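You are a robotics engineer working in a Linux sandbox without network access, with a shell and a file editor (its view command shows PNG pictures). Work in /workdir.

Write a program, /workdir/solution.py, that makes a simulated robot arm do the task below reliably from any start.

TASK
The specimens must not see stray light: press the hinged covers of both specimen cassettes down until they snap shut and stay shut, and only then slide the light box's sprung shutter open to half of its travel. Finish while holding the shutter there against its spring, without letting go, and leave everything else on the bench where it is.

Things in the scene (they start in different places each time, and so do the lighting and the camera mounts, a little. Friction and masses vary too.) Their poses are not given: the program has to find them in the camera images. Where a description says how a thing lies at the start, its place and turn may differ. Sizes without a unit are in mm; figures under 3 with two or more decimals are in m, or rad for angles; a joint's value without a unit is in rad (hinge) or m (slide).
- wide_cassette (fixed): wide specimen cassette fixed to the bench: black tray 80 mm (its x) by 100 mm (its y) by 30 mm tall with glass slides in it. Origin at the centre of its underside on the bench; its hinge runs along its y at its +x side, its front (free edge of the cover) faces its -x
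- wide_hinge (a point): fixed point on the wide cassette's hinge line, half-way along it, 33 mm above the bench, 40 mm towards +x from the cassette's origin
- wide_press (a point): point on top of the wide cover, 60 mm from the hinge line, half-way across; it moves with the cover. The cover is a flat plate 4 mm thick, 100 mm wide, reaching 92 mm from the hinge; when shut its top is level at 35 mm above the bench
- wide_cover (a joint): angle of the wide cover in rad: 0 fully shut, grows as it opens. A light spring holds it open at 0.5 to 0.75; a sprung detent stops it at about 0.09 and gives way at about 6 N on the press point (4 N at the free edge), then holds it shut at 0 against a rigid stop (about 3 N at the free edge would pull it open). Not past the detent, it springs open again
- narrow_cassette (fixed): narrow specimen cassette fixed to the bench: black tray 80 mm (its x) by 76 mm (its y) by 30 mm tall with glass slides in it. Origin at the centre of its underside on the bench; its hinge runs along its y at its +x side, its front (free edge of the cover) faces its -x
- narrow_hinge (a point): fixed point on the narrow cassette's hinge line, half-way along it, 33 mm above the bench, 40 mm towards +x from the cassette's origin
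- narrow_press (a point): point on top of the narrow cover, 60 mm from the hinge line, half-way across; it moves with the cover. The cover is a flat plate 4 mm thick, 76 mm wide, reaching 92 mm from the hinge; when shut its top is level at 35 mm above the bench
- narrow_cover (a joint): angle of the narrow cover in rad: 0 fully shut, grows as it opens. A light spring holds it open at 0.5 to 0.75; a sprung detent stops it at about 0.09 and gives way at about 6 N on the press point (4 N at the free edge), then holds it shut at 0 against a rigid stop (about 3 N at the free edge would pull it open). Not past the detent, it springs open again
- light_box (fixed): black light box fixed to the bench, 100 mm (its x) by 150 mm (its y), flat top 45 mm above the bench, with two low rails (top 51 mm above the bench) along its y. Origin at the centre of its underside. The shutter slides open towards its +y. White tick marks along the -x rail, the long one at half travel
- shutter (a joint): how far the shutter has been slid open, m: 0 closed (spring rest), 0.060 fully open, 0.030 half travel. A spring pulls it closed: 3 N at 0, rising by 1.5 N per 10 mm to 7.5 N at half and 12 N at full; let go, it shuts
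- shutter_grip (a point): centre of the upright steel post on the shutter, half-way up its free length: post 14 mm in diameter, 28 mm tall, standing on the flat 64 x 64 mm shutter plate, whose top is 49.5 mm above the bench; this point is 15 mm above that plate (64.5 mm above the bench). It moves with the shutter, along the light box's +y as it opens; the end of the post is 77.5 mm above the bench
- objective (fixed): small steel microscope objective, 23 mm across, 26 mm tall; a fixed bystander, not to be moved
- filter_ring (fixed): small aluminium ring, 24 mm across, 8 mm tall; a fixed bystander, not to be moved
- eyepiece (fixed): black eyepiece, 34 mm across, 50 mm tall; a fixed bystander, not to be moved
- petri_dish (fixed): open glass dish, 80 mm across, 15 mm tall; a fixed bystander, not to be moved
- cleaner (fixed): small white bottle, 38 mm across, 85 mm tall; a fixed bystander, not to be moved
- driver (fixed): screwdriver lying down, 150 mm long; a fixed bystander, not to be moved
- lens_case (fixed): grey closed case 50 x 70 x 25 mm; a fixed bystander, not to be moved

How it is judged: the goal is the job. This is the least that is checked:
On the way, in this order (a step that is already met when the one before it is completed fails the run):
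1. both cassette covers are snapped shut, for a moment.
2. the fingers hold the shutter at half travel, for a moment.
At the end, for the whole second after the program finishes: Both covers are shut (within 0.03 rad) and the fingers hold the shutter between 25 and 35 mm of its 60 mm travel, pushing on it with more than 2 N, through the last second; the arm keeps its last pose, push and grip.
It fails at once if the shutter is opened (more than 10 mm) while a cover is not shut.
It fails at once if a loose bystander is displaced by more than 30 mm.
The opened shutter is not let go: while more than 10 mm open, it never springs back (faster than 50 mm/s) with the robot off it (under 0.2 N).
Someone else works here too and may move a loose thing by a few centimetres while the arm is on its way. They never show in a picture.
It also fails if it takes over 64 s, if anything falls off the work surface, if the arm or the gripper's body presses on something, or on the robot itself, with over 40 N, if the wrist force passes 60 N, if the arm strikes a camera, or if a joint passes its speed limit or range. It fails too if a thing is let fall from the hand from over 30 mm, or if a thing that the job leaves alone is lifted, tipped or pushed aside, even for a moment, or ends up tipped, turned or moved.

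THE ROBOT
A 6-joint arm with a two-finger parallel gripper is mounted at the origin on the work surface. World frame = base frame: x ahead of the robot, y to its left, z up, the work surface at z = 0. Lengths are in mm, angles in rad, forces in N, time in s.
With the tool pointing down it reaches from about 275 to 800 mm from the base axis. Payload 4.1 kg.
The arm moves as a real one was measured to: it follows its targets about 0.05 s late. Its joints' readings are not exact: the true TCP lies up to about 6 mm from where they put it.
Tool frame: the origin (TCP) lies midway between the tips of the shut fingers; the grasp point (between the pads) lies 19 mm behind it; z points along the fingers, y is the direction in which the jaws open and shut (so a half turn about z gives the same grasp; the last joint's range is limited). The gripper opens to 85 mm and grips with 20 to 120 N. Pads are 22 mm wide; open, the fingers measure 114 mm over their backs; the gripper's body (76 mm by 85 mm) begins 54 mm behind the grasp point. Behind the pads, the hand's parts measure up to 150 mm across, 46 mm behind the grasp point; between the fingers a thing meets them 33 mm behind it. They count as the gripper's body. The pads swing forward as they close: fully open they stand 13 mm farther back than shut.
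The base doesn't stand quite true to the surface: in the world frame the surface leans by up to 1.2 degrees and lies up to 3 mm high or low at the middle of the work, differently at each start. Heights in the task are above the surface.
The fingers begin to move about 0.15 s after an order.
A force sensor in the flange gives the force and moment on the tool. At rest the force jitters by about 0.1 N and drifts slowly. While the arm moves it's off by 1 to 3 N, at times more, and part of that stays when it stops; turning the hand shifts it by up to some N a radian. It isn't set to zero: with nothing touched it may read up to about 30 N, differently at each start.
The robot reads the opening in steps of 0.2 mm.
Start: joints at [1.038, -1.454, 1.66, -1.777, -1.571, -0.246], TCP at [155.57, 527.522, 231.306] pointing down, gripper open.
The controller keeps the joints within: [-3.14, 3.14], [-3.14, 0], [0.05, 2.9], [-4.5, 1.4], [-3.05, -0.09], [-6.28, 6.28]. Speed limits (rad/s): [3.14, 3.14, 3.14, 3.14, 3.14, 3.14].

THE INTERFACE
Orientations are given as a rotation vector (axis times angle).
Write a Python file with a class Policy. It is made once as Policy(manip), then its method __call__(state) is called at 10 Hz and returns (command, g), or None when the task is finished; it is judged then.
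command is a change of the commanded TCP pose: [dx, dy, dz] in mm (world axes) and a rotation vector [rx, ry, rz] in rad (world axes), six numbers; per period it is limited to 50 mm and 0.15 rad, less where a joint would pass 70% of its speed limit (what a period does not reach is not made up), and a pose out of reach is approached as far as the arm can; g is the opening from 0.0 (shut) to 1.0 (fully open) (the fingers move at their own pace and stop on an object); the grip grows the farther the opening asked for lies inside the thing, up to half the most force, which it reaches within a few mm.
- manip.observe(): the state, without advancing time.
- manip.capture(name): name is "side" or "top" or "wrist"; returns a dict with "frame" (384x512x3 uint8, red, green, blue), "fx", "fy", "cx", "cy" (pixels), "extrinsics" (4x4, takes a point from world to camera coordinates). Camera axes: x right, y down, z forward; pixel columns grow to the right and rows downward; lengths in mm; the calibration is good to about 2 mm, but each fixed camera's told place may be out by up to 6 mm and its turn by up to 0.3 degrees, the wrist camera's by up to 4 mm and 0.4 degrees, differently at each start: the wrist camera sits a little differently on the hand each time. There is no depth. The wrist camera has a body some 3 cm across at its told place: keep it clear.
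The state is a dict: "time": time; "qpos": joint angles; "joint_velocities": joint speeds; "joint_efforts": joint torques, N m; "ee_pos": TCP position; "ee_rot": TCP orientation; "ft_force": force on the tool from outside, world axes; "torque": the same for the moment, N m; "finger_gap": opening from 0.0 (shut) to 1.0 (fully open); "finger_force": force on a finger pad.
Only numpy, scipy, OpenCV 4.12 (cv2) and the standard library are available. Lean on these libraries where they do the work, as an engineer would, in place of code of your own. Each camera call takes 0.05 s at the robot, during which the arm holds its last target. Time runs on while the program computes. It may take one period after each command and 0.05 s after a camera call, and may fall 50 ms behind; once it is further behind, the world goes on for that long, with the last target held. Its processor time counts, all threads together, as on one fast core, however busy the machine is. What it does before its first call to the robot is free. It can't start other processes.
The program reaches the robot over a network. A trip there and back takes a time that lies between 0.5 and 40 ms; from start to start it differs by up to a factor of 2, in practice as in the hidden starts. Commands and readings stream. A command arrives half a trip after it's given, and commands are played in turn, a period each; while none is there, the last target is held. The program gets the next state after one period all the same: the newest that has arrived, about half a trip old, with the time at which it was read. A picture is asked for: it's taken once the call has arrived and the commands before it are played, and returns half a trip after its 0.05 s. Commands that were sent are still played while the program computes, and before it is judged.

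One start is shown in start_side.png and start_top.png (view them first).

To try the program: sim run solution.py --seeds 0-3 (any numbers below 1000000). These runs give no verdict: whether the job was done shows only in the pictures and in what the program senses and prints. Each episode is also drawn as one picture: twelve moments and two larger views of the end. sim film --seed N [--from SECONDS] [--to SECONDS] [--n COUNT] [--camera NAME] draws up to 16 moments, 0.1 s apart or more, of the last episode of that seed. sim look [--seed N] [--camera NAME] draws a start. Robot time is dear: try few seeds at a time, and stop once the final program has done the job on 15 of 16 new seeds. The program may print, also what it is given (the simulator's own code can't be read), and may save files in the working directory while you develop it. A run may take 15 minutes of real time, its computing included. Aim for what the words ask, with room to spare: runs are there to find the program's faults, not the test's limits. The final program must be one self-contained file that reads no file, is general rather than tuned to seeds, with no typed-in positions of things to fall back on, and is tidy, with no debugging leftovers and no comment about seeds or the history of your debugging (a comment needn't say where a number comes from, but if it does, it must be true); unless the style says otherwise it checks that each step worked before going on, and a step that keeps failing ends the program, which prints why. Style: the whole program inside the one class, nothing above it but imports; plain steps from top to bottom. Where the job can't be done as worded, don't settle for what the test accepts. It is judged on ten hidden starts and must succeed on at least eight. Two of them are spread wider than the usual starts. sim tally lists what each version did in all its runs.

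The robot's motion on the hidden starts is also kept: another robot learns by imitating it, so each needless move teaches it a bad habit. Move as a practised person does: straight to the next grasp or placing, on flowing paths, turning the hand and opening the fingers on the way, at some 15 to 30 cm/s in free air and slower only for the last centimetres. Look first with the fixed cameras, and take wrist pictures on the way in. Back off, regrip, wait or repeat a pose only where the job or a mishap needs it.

View /workdir/start_side.png

View /workdir/start_top.png

```bash
cd /workdir; ls -la; sim --help; sim run --help; sim look --help; sim film --help; nproc; python3 -c "import cv2,scipy,numpy;print(cv2.__version__,scipy.__version__,numpy.__version__)"
```

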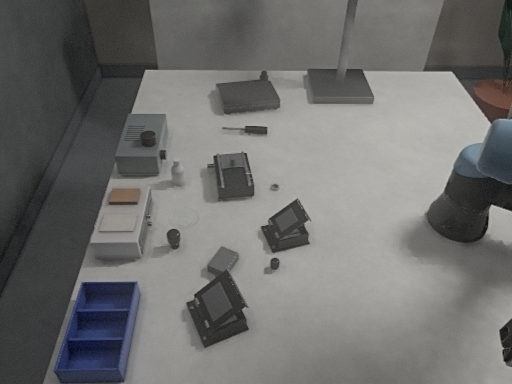

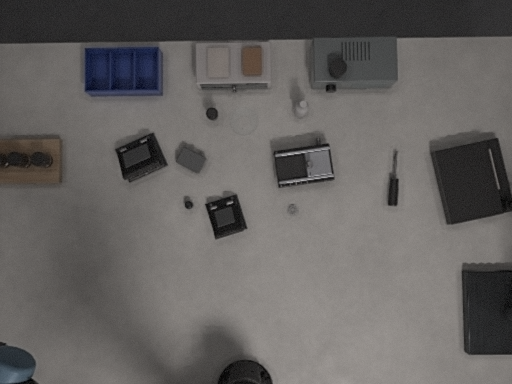

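```text
total 484
drwxr-xr-x  3 agent agent   4096 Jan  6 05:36 .
drwxr-xr-x 23 root  root    4096 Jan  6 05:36 ..
drwxr-xr-x  2 agent agent   4096 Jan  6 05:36 pics
-rw-r--r--  1 agent agent 235771 Jan  1  1970 start_side.png
-rw-r--r--  1 agent agent 244429 Jan  1  1970 start_top.png
usage: sim [-h] {run,look,film,tally} ...

positional arguments:
  {run,look,film,tally}

options:
  -h, --help            show this help message and exit
usage: sim run [-h] [--seeds SEEDS] [--film] program

positional arguments:
  program

options:
  -h, --help     show this help message and exit
  --seeds SEEDS
  --film
usage: sim look [-h] [--seed SEED] [--camera CAMERA]

options:
  -h, --help       show this help message and exit
  --seed SEED
  --camera CAMERA
usage: sim film [-h] [--seed SEED] [--from START] [--to STOP] [--n N]
                [--camera CAMERA]

options:
  -h, --help       show this help message and exit
  --seed SEED
  --from START
  --to STOP
  --n N
  --camera CAMERA
4
4.12.0 1.16.1 2.3.5
```

```bash
cd /workdir; ls pics; sim tally; for s in 0 1 2; do sim look --seed $s; done; sim look --seed 0 --camera wrist; ls -la pics
```

```text
no runs yet
picture: /workdir/pics/look_1.png
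picture: /workdir/pics/look_2.png
picture: /workdir/pics/look_3.png
picture: /workdir/pics/look_4.png
total 920
drwxr-xr-x 2 agent agent   4096 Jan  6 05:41 .
drwxr-xr-x 3 agent agent   4096 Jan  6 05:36 ..
-rw-r--r-- 1 agent agent 236144 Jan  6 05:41 look_1.png
-rw-r--r-- 1 agent agent 237234 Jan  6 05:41 look_2.png
-rw-r--r-- 1 agent agent 229128 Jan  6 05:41 look_3.png
-rw-r--r-- 1 agent agent 227566 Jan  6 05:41 look_4.png
```

View /workdir/pics/look_4.png

View /workdir/pics/look_2.png

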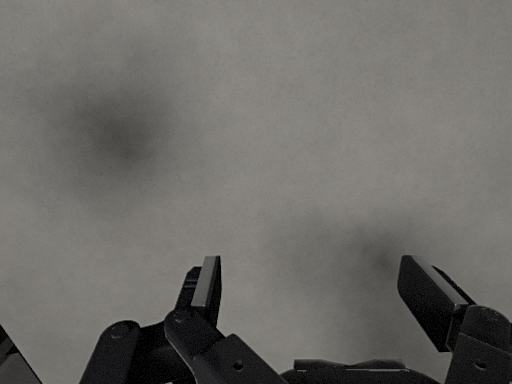

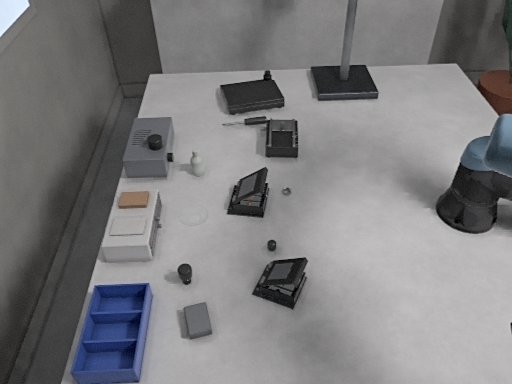

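```bash
cd /workdir; mkdir -p data; cat > grab.py <<'E'
import numpy as np, pickle, time, os
class Policy:
    def __init__(s, manip): s.m=manip
    def __call__(s, st):
        d={n:s.m.capture(n) for n in ("top","side","wrist")}
        d['state']=st
        fn='/workdir/data/g_%d.pkl'%time.time_ns()
        pickle.dump(d,open(fn,'wb'))
        print(fn)
        return None
E
sim run grab.py --seeds 0-7; ls data
python3 -c "
import pickle,glob,numpy as np
np.set_printoptions(precision=3,suppress=True)
for f in sorted(glob.glob('data/*'))[:2]:
    d=pickle.load(open(f,'rb'))
    print(d['state'])
    for n in ('top','side','wrist'):
        c=d[n];print(n,{k:c[k] for k in c if k not in('frame','extrinsics')});print(np.linalg.inv(c['extrinsics']))
"
```

```text
seed 0: ran (1.47 s)
  peaks (forces smoothed over 0.04 s; joint_speed as a share of its limit): {'wrist_N': 0.02, 'joint_speed': 0.0}
  printed:
    /workdir/data/g_1799216089052671695.pkl
seed 1: ran (1.48 s)
  peaks (forces smoothed over 0.04 s; joint_speed as a share of its limit): {'wrist_N': 0.02, 'joint_speed': 0.0}
  printed:
    /workdir/data/g_1799216089218567744.pkl
seed 2: ran (1.47 s)
  peaks (forces smoothed over 0.04 s; joint_speed as a share of its limit): {'wrist_N': 0.04, 'joint_speed': 0.0}
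  printed:
    /workdir/data/g_1799216088825145890.pkl
seed 3: ran (1.47 s)
  peaks (forces smoothed over 0.04 s; joint_speed as a share of its limit): {'wrist_N': 0.02, 'joint_speed': 0.0}
  printed:
    /workdir/data/g_1799216089579325337.pkl
seed 4: ran (1.48 s)
  peaks (forces smoothed over 0.04 s; joint_speed as a share of its limit): {'wrist_N': 0.02, 'joint_speed': 0.0}
  printed:
    /workdir/data/g_1799216091599475922.pkl
seed 5: ran (1.47 s)
  peaks (forces smoothed over 0.04 s; joint_speed as a share of its limit): {'wrist_N': 0.02, 'joint_speed': 0.0}
  printed:
    /workdir/data/g_1799216091938319984.pkl
seed 6: ran (1.47 s)
  peaks (forces smoothed over 0.04 s; joint_speed as a share of its limit): {'wrist_N': 0.02, 'joint_speed': 0.0}
  printed:
    /workdir/data/g_1799216092296140901.pkl
seed 7: ran (1.48 s)
  peaks (forces smoothed over 0.04 s; joint_speed as a share of its limit): {'wrist_N': 0.02, 'joint_speed': 0.0}
  printed:
    /workdir/data/g_1799216092455677492.pkl
8 run
g_1799216088825145890.pkl
g_1799216089052671695.pkl
g_1799216089218567744.pkl
g_1799216089579325337.pkl
g_1799216091599475922.pkl
g_1799216091938319984.pkl
g_1799216092296140901.pkl
g_1799216092455677492.pkl
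{'time': 0.0, 'qpos': array([ 1.038, -1.453,  1.66 , -1.777, -1.571, -0.246]), 'joint_velocities': array([-0.   , -0.   ,  0.001,  0.   ,  0.001, -0.001]), 'joint_efforts': array([  0.103, -28.578, -22.569,  -2.493,  -0.007,  -0.004]), 'ee_pos': array([155.542, 527.518, 231.277]), 'ee_rot': array([ 2.516,  1.881, -0.   ]), 'ft_force': array([-0.217, -1.761, -7.449]), 'torque': array([ 0.056,  0.105, -0.025]), 'finger_force': 0.0, 'finger_gap': 1.0007259953161591}
top {'fx': 440.78500372150376, 'fy': 440.78500372150376, 'cx': 255.25364168081825, 'cy': 188.32098118890588}
[[   0.012   -0.997    0.079  464.518]
 [  -1.      -0.013   -0.011  -34.483]
 [   0.012   -0.079   -0.997 1236.938]
 [   0.       0.       0.       1.   ]]
side {'fx': 445.65134944832937, 'fy': 445.65134944832937, 'cx': 255.80997972871518, 'cy': 192.3408831171095}
[[ -1.      0.     -0.    570.02 ]
 [  0.      0.686  -0.728 810.269]
 [  0.     -0.728  -0.686 880.632]
 [  0.      0.      0.      1.   ]]
wrist {'fx': 309.4135391245894, 'fy': 309.4135391245894, 'cx': 255.7424938945477, 'cy': 189.69835112567603}
[[  0.959  -0.268  -0.09  155.969]
 [ -0.283  -0.909  -0.308 613.675]
 [  0.001   0.321  -0.947 374.037]
 [  0.      0.      0.      1.   ]]
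{'time': 0.0, 'qpos': array([ 1.038, -1.454,  1.66 , -1.777, -1.571, -0.246]), 'joint_velocities': array([ 0.001, -0.   , -0.001, -0.   , -0.   , -0.   ]), 'joint_efforts': array([ -0.021, -28.402, -22.595,  -2.5  ,  -0.011,   0.002]), 'ee_pos': array([155.574, 527.496, 231.284]), 'ee_rot': array([ 2.516,  1.881, -0.   ]), 'ft_force': array([ 2.861,  5.149, -8.603]), 'torque': array([ 0.132, -0.169, -0.056]), 'finger_force': 0.0, 'finger_gap': 1.0007259953161591}
top {'fx': 440.78500372150376, 'fy': 440.78500372150376, 'cx': 255.25364168081825, 'cy': 188.32098118890588}
[[  -0.007   -0.997    0.07   476.417]
 [  -1.       0.008    0.008  -57.531]
 [  -0.009   -0.07    -0.997 1211.63 ]
 [   0.       0.       0.       1.   ]]
side {'fx': 445.65134944832937, 'fy': 445.65134944832937, 'cx': 255.80997972871518, 'cy': 192.3408831171095}
[[ -1.     -0.007  -0.017 577.118]
 [  0.008   0.676  -0.737 795.326]
 [  0.017  -0.737  -0.676 843.596]
 [  0.      0.      0.      1.   ]]
wrist {'fx': 309.4135391245894, 'fy': 309.4135391245894, 'cx': 255.7424938945477, 'cy': 189.69835112567603}
[[  0.959  -0.268  -0.09  155.968]
 [ -0.283  -0.909  -0.308 613.673]
 [  0.001   0.321  -0.947 374.043]
 [  0.      0.      0.      1.   ]]
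```

```bash
cd /workdir/data; i=0; for t in 089052671695 089218567744 088825145890 089579325337 091599475922 091938319984 092296140901 092455677492; do mv g_1799216$t.pkl s$i.pkl; i=$((i+1)); done; cd ..
python3 -c "
import pickle,numpy as np,cv2
D=[pickle.load(open(f'data/s{i}.pkl','rb')) for i in range(8)]
T=[cv2.resize(d['top']['frame'][60:290,60:440,::-1],None,fx=2.4,fy=2.4,interpolation=cv2.INTER_CUBIC) for d in D]
cv2.imwrite('pics/tops0.png',np.vstack([np.hstack(T[0:2]),np.hstack(T[2:4])]))
cv2.imwrite('pics/tops1.png',np.vstack([np.hstack(T[4:6]),np.hstack(T[6:8])]))
T=[cv2.resize(d['side']['frame'][90:384,140:360,::-1],None,fx=2.2,fy=2.2,interpolation=cv2.INTER_CUBIC) for d in D]
cv2.imwrite('pics/sides.png',np.vstack([np.hstack(T[0:4]),np.hstack(T[4:8])]))
"
```

View /workdir/pics/tops0.png

View /workdir/pics/tops1.png

View /workdir/pics/sides.png

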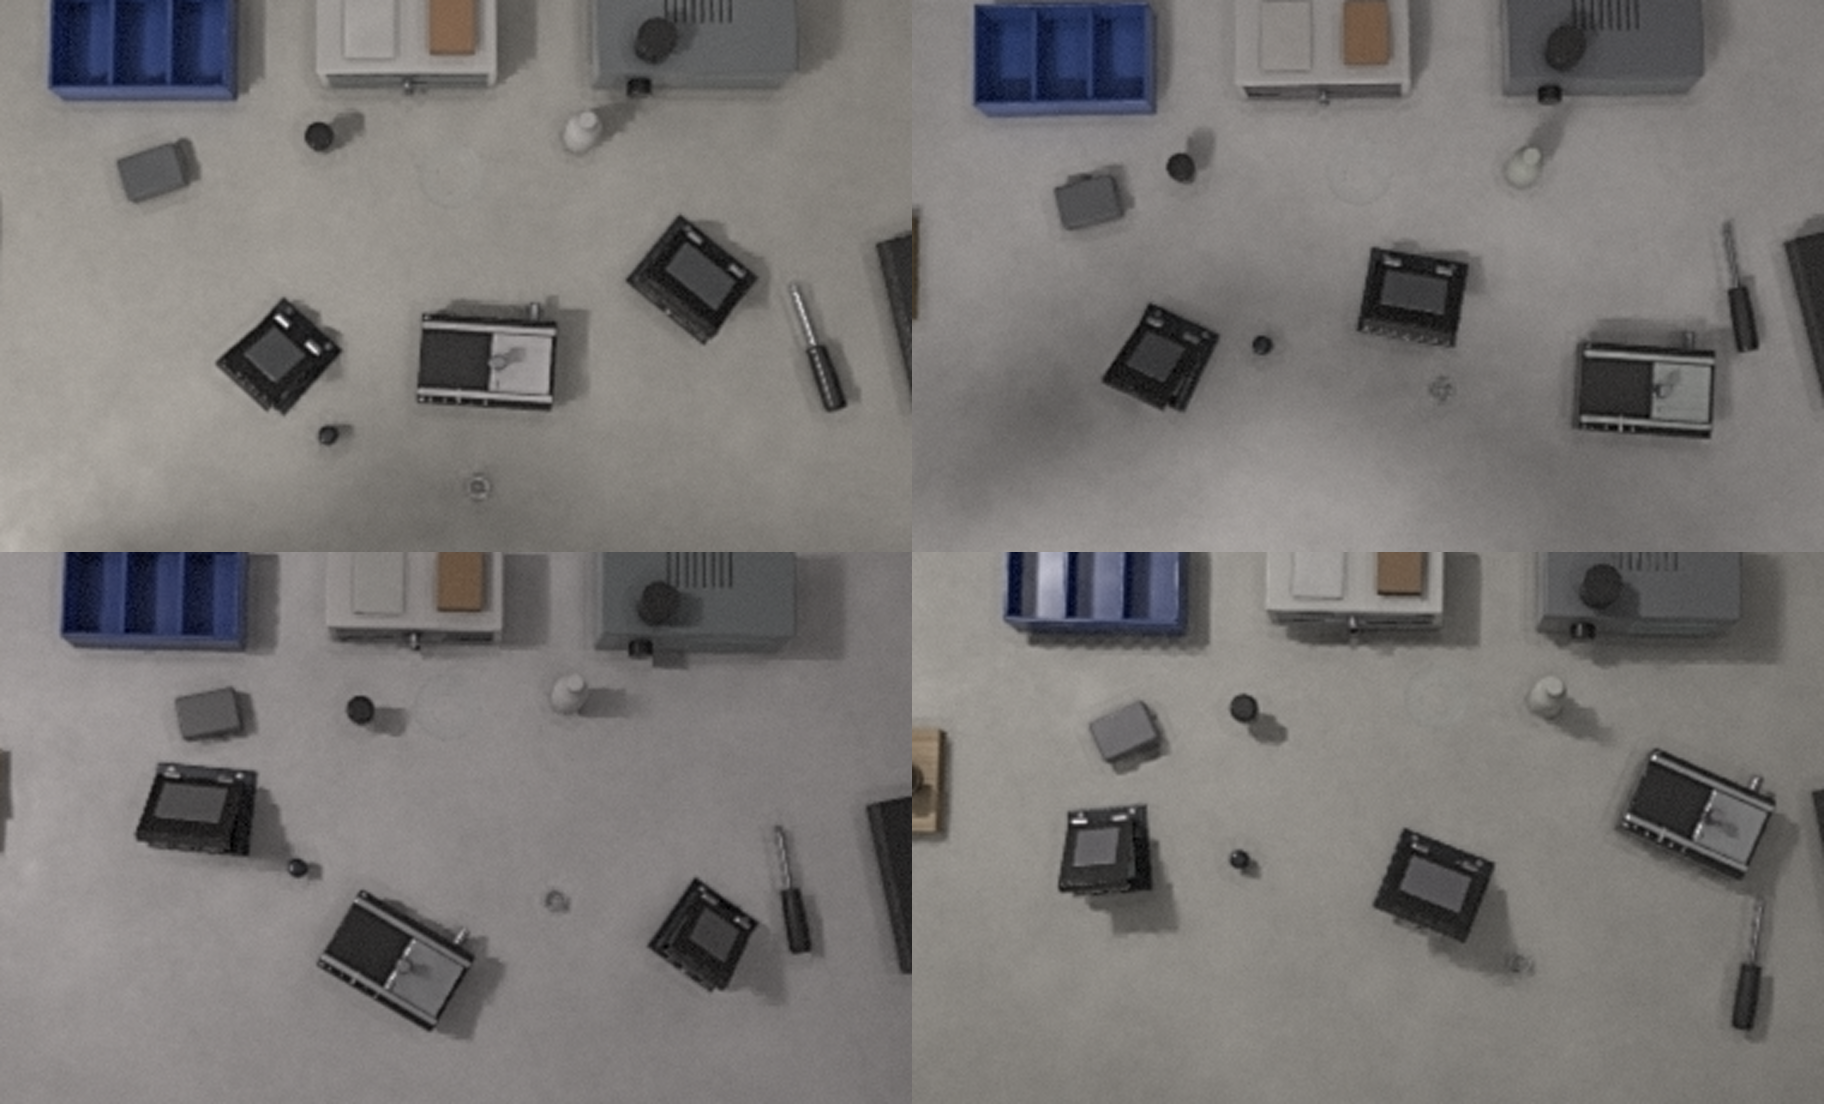

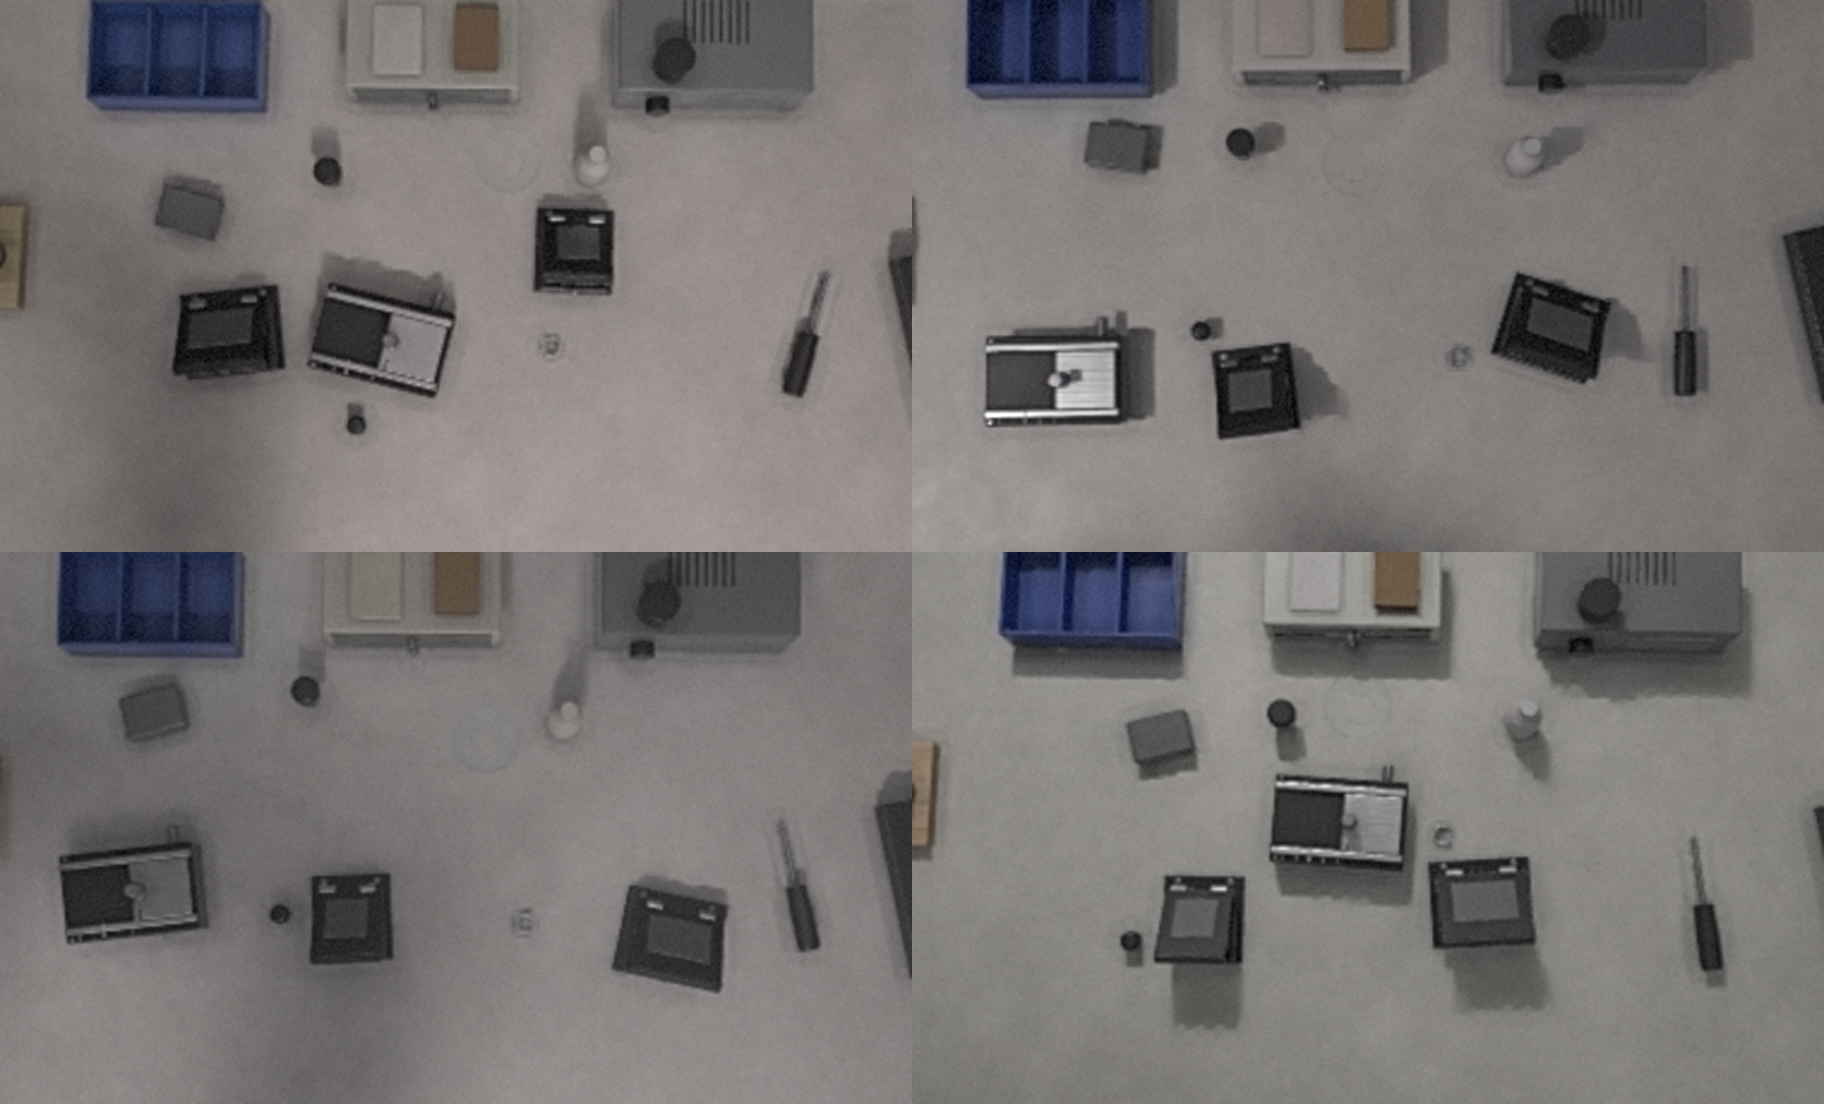

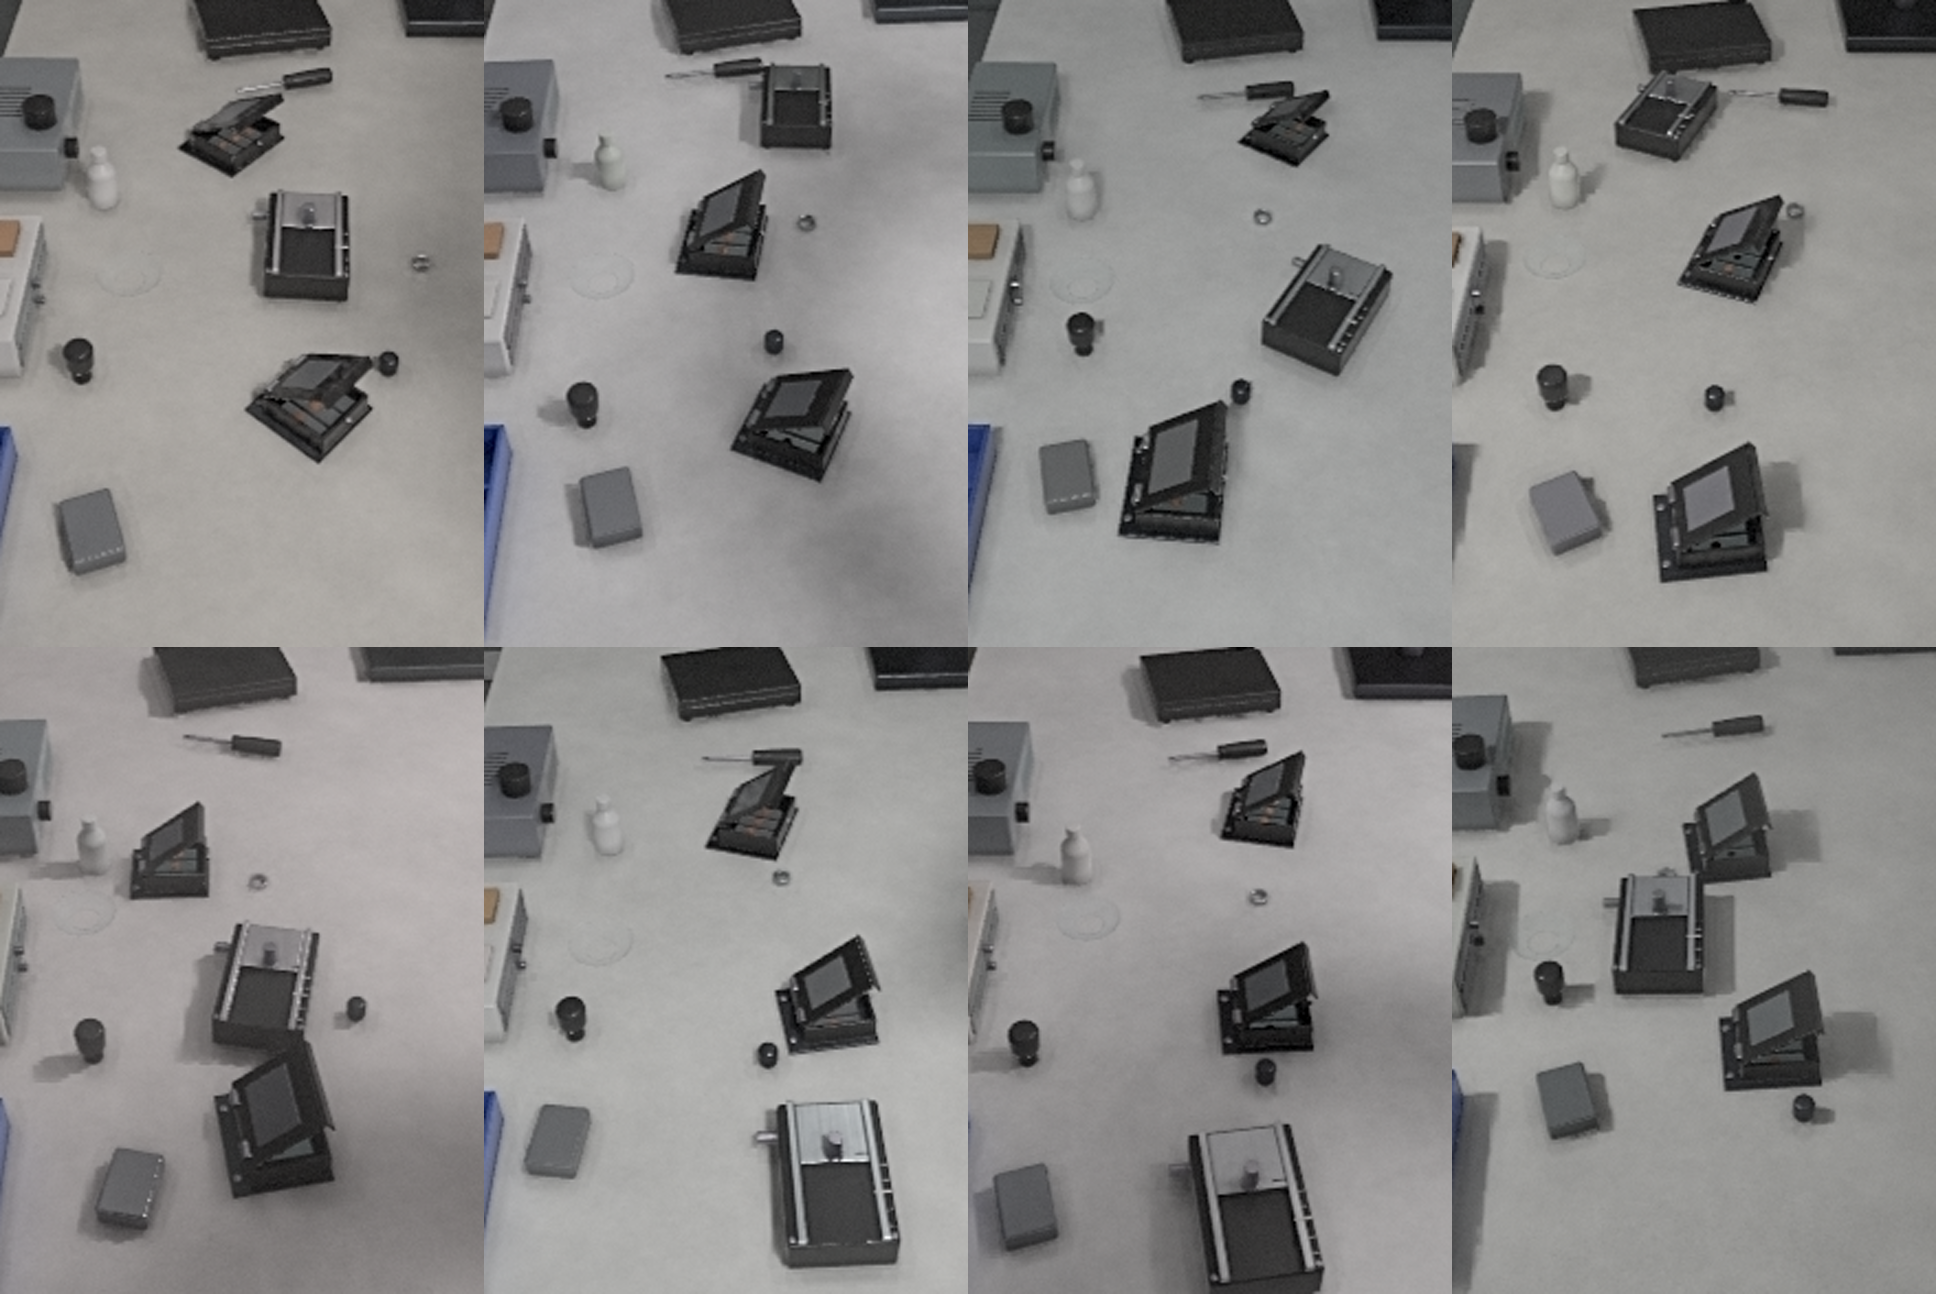

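```bash
cd /workdir; cat > u.py <<'E'
import pickle,numpy as np,cv2
np.set_printoptions(precision=2,suppress=True,linewidth=200)
def load(f): return pickle.load(open(f,'rb'))
def back(c,u,v,z):
    T=np.linalg.inv(c['extrinsics']);d=T[:3,:3]@[(u-c['cx'])/c['fx'],(v-c['cy'])/c['fy'],1]
    return T[:3,3]+d*(z-T[2,3])/d[2]
def proj(c,P):
    q=np.asarray(P,float)@c['extrinsics'][:3,:3].T+c['extrinsics'][:3,3]
    return q[...,:2]/q[...,2:]*[c['fx'],c['fy']]+[c['cx'],c['cy']]
E
python3 -c "
from u import *
c=load('data/s0.pkl')['top']
f=lambda x,y,z:back(c,(x+.5)/2.4-.5+60,(y+.5)/2.4-.5+60,z)
for a,b in (((282,321),(313,348)),((694,236),(737,269))):
    p,q=f(*a,35),f(*b,35);d=p-q;print((p+q)/2,np.arctan2(-d[0],d[1]),np.linalg.norm(d))
print(f(498,362,77),f(424,322,51),f(555,329,51))
W=[load(f'data/s{i}.pkl')['wrist']['frame'][230:,150:,::-1] for i in range(8)]
W=[cv2.resize(cv2.convertScaleAbs(w,alpha=1.6),None,fx=2.4,fy=2.4,interpolation=cv2.INTER_CUBIC) for w in W]
cv2.imwrite('pics/w.png',np.vstack([np.hstack(W[i:i+2]) for i in (0,2,4,6)]))
"
```

View /workdir/pics/w.png

```text
[532.21 144.14  35.  ] -0.7188650072497569 46.15161208379832
[ 620.25 -323.03   35.  ] -0.6727947974143567 60.15736183560379
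[499.05 -78.29  77.  ] [544.11   2.16  51.  ] [ 535.28 -141.65   51.  ]
```

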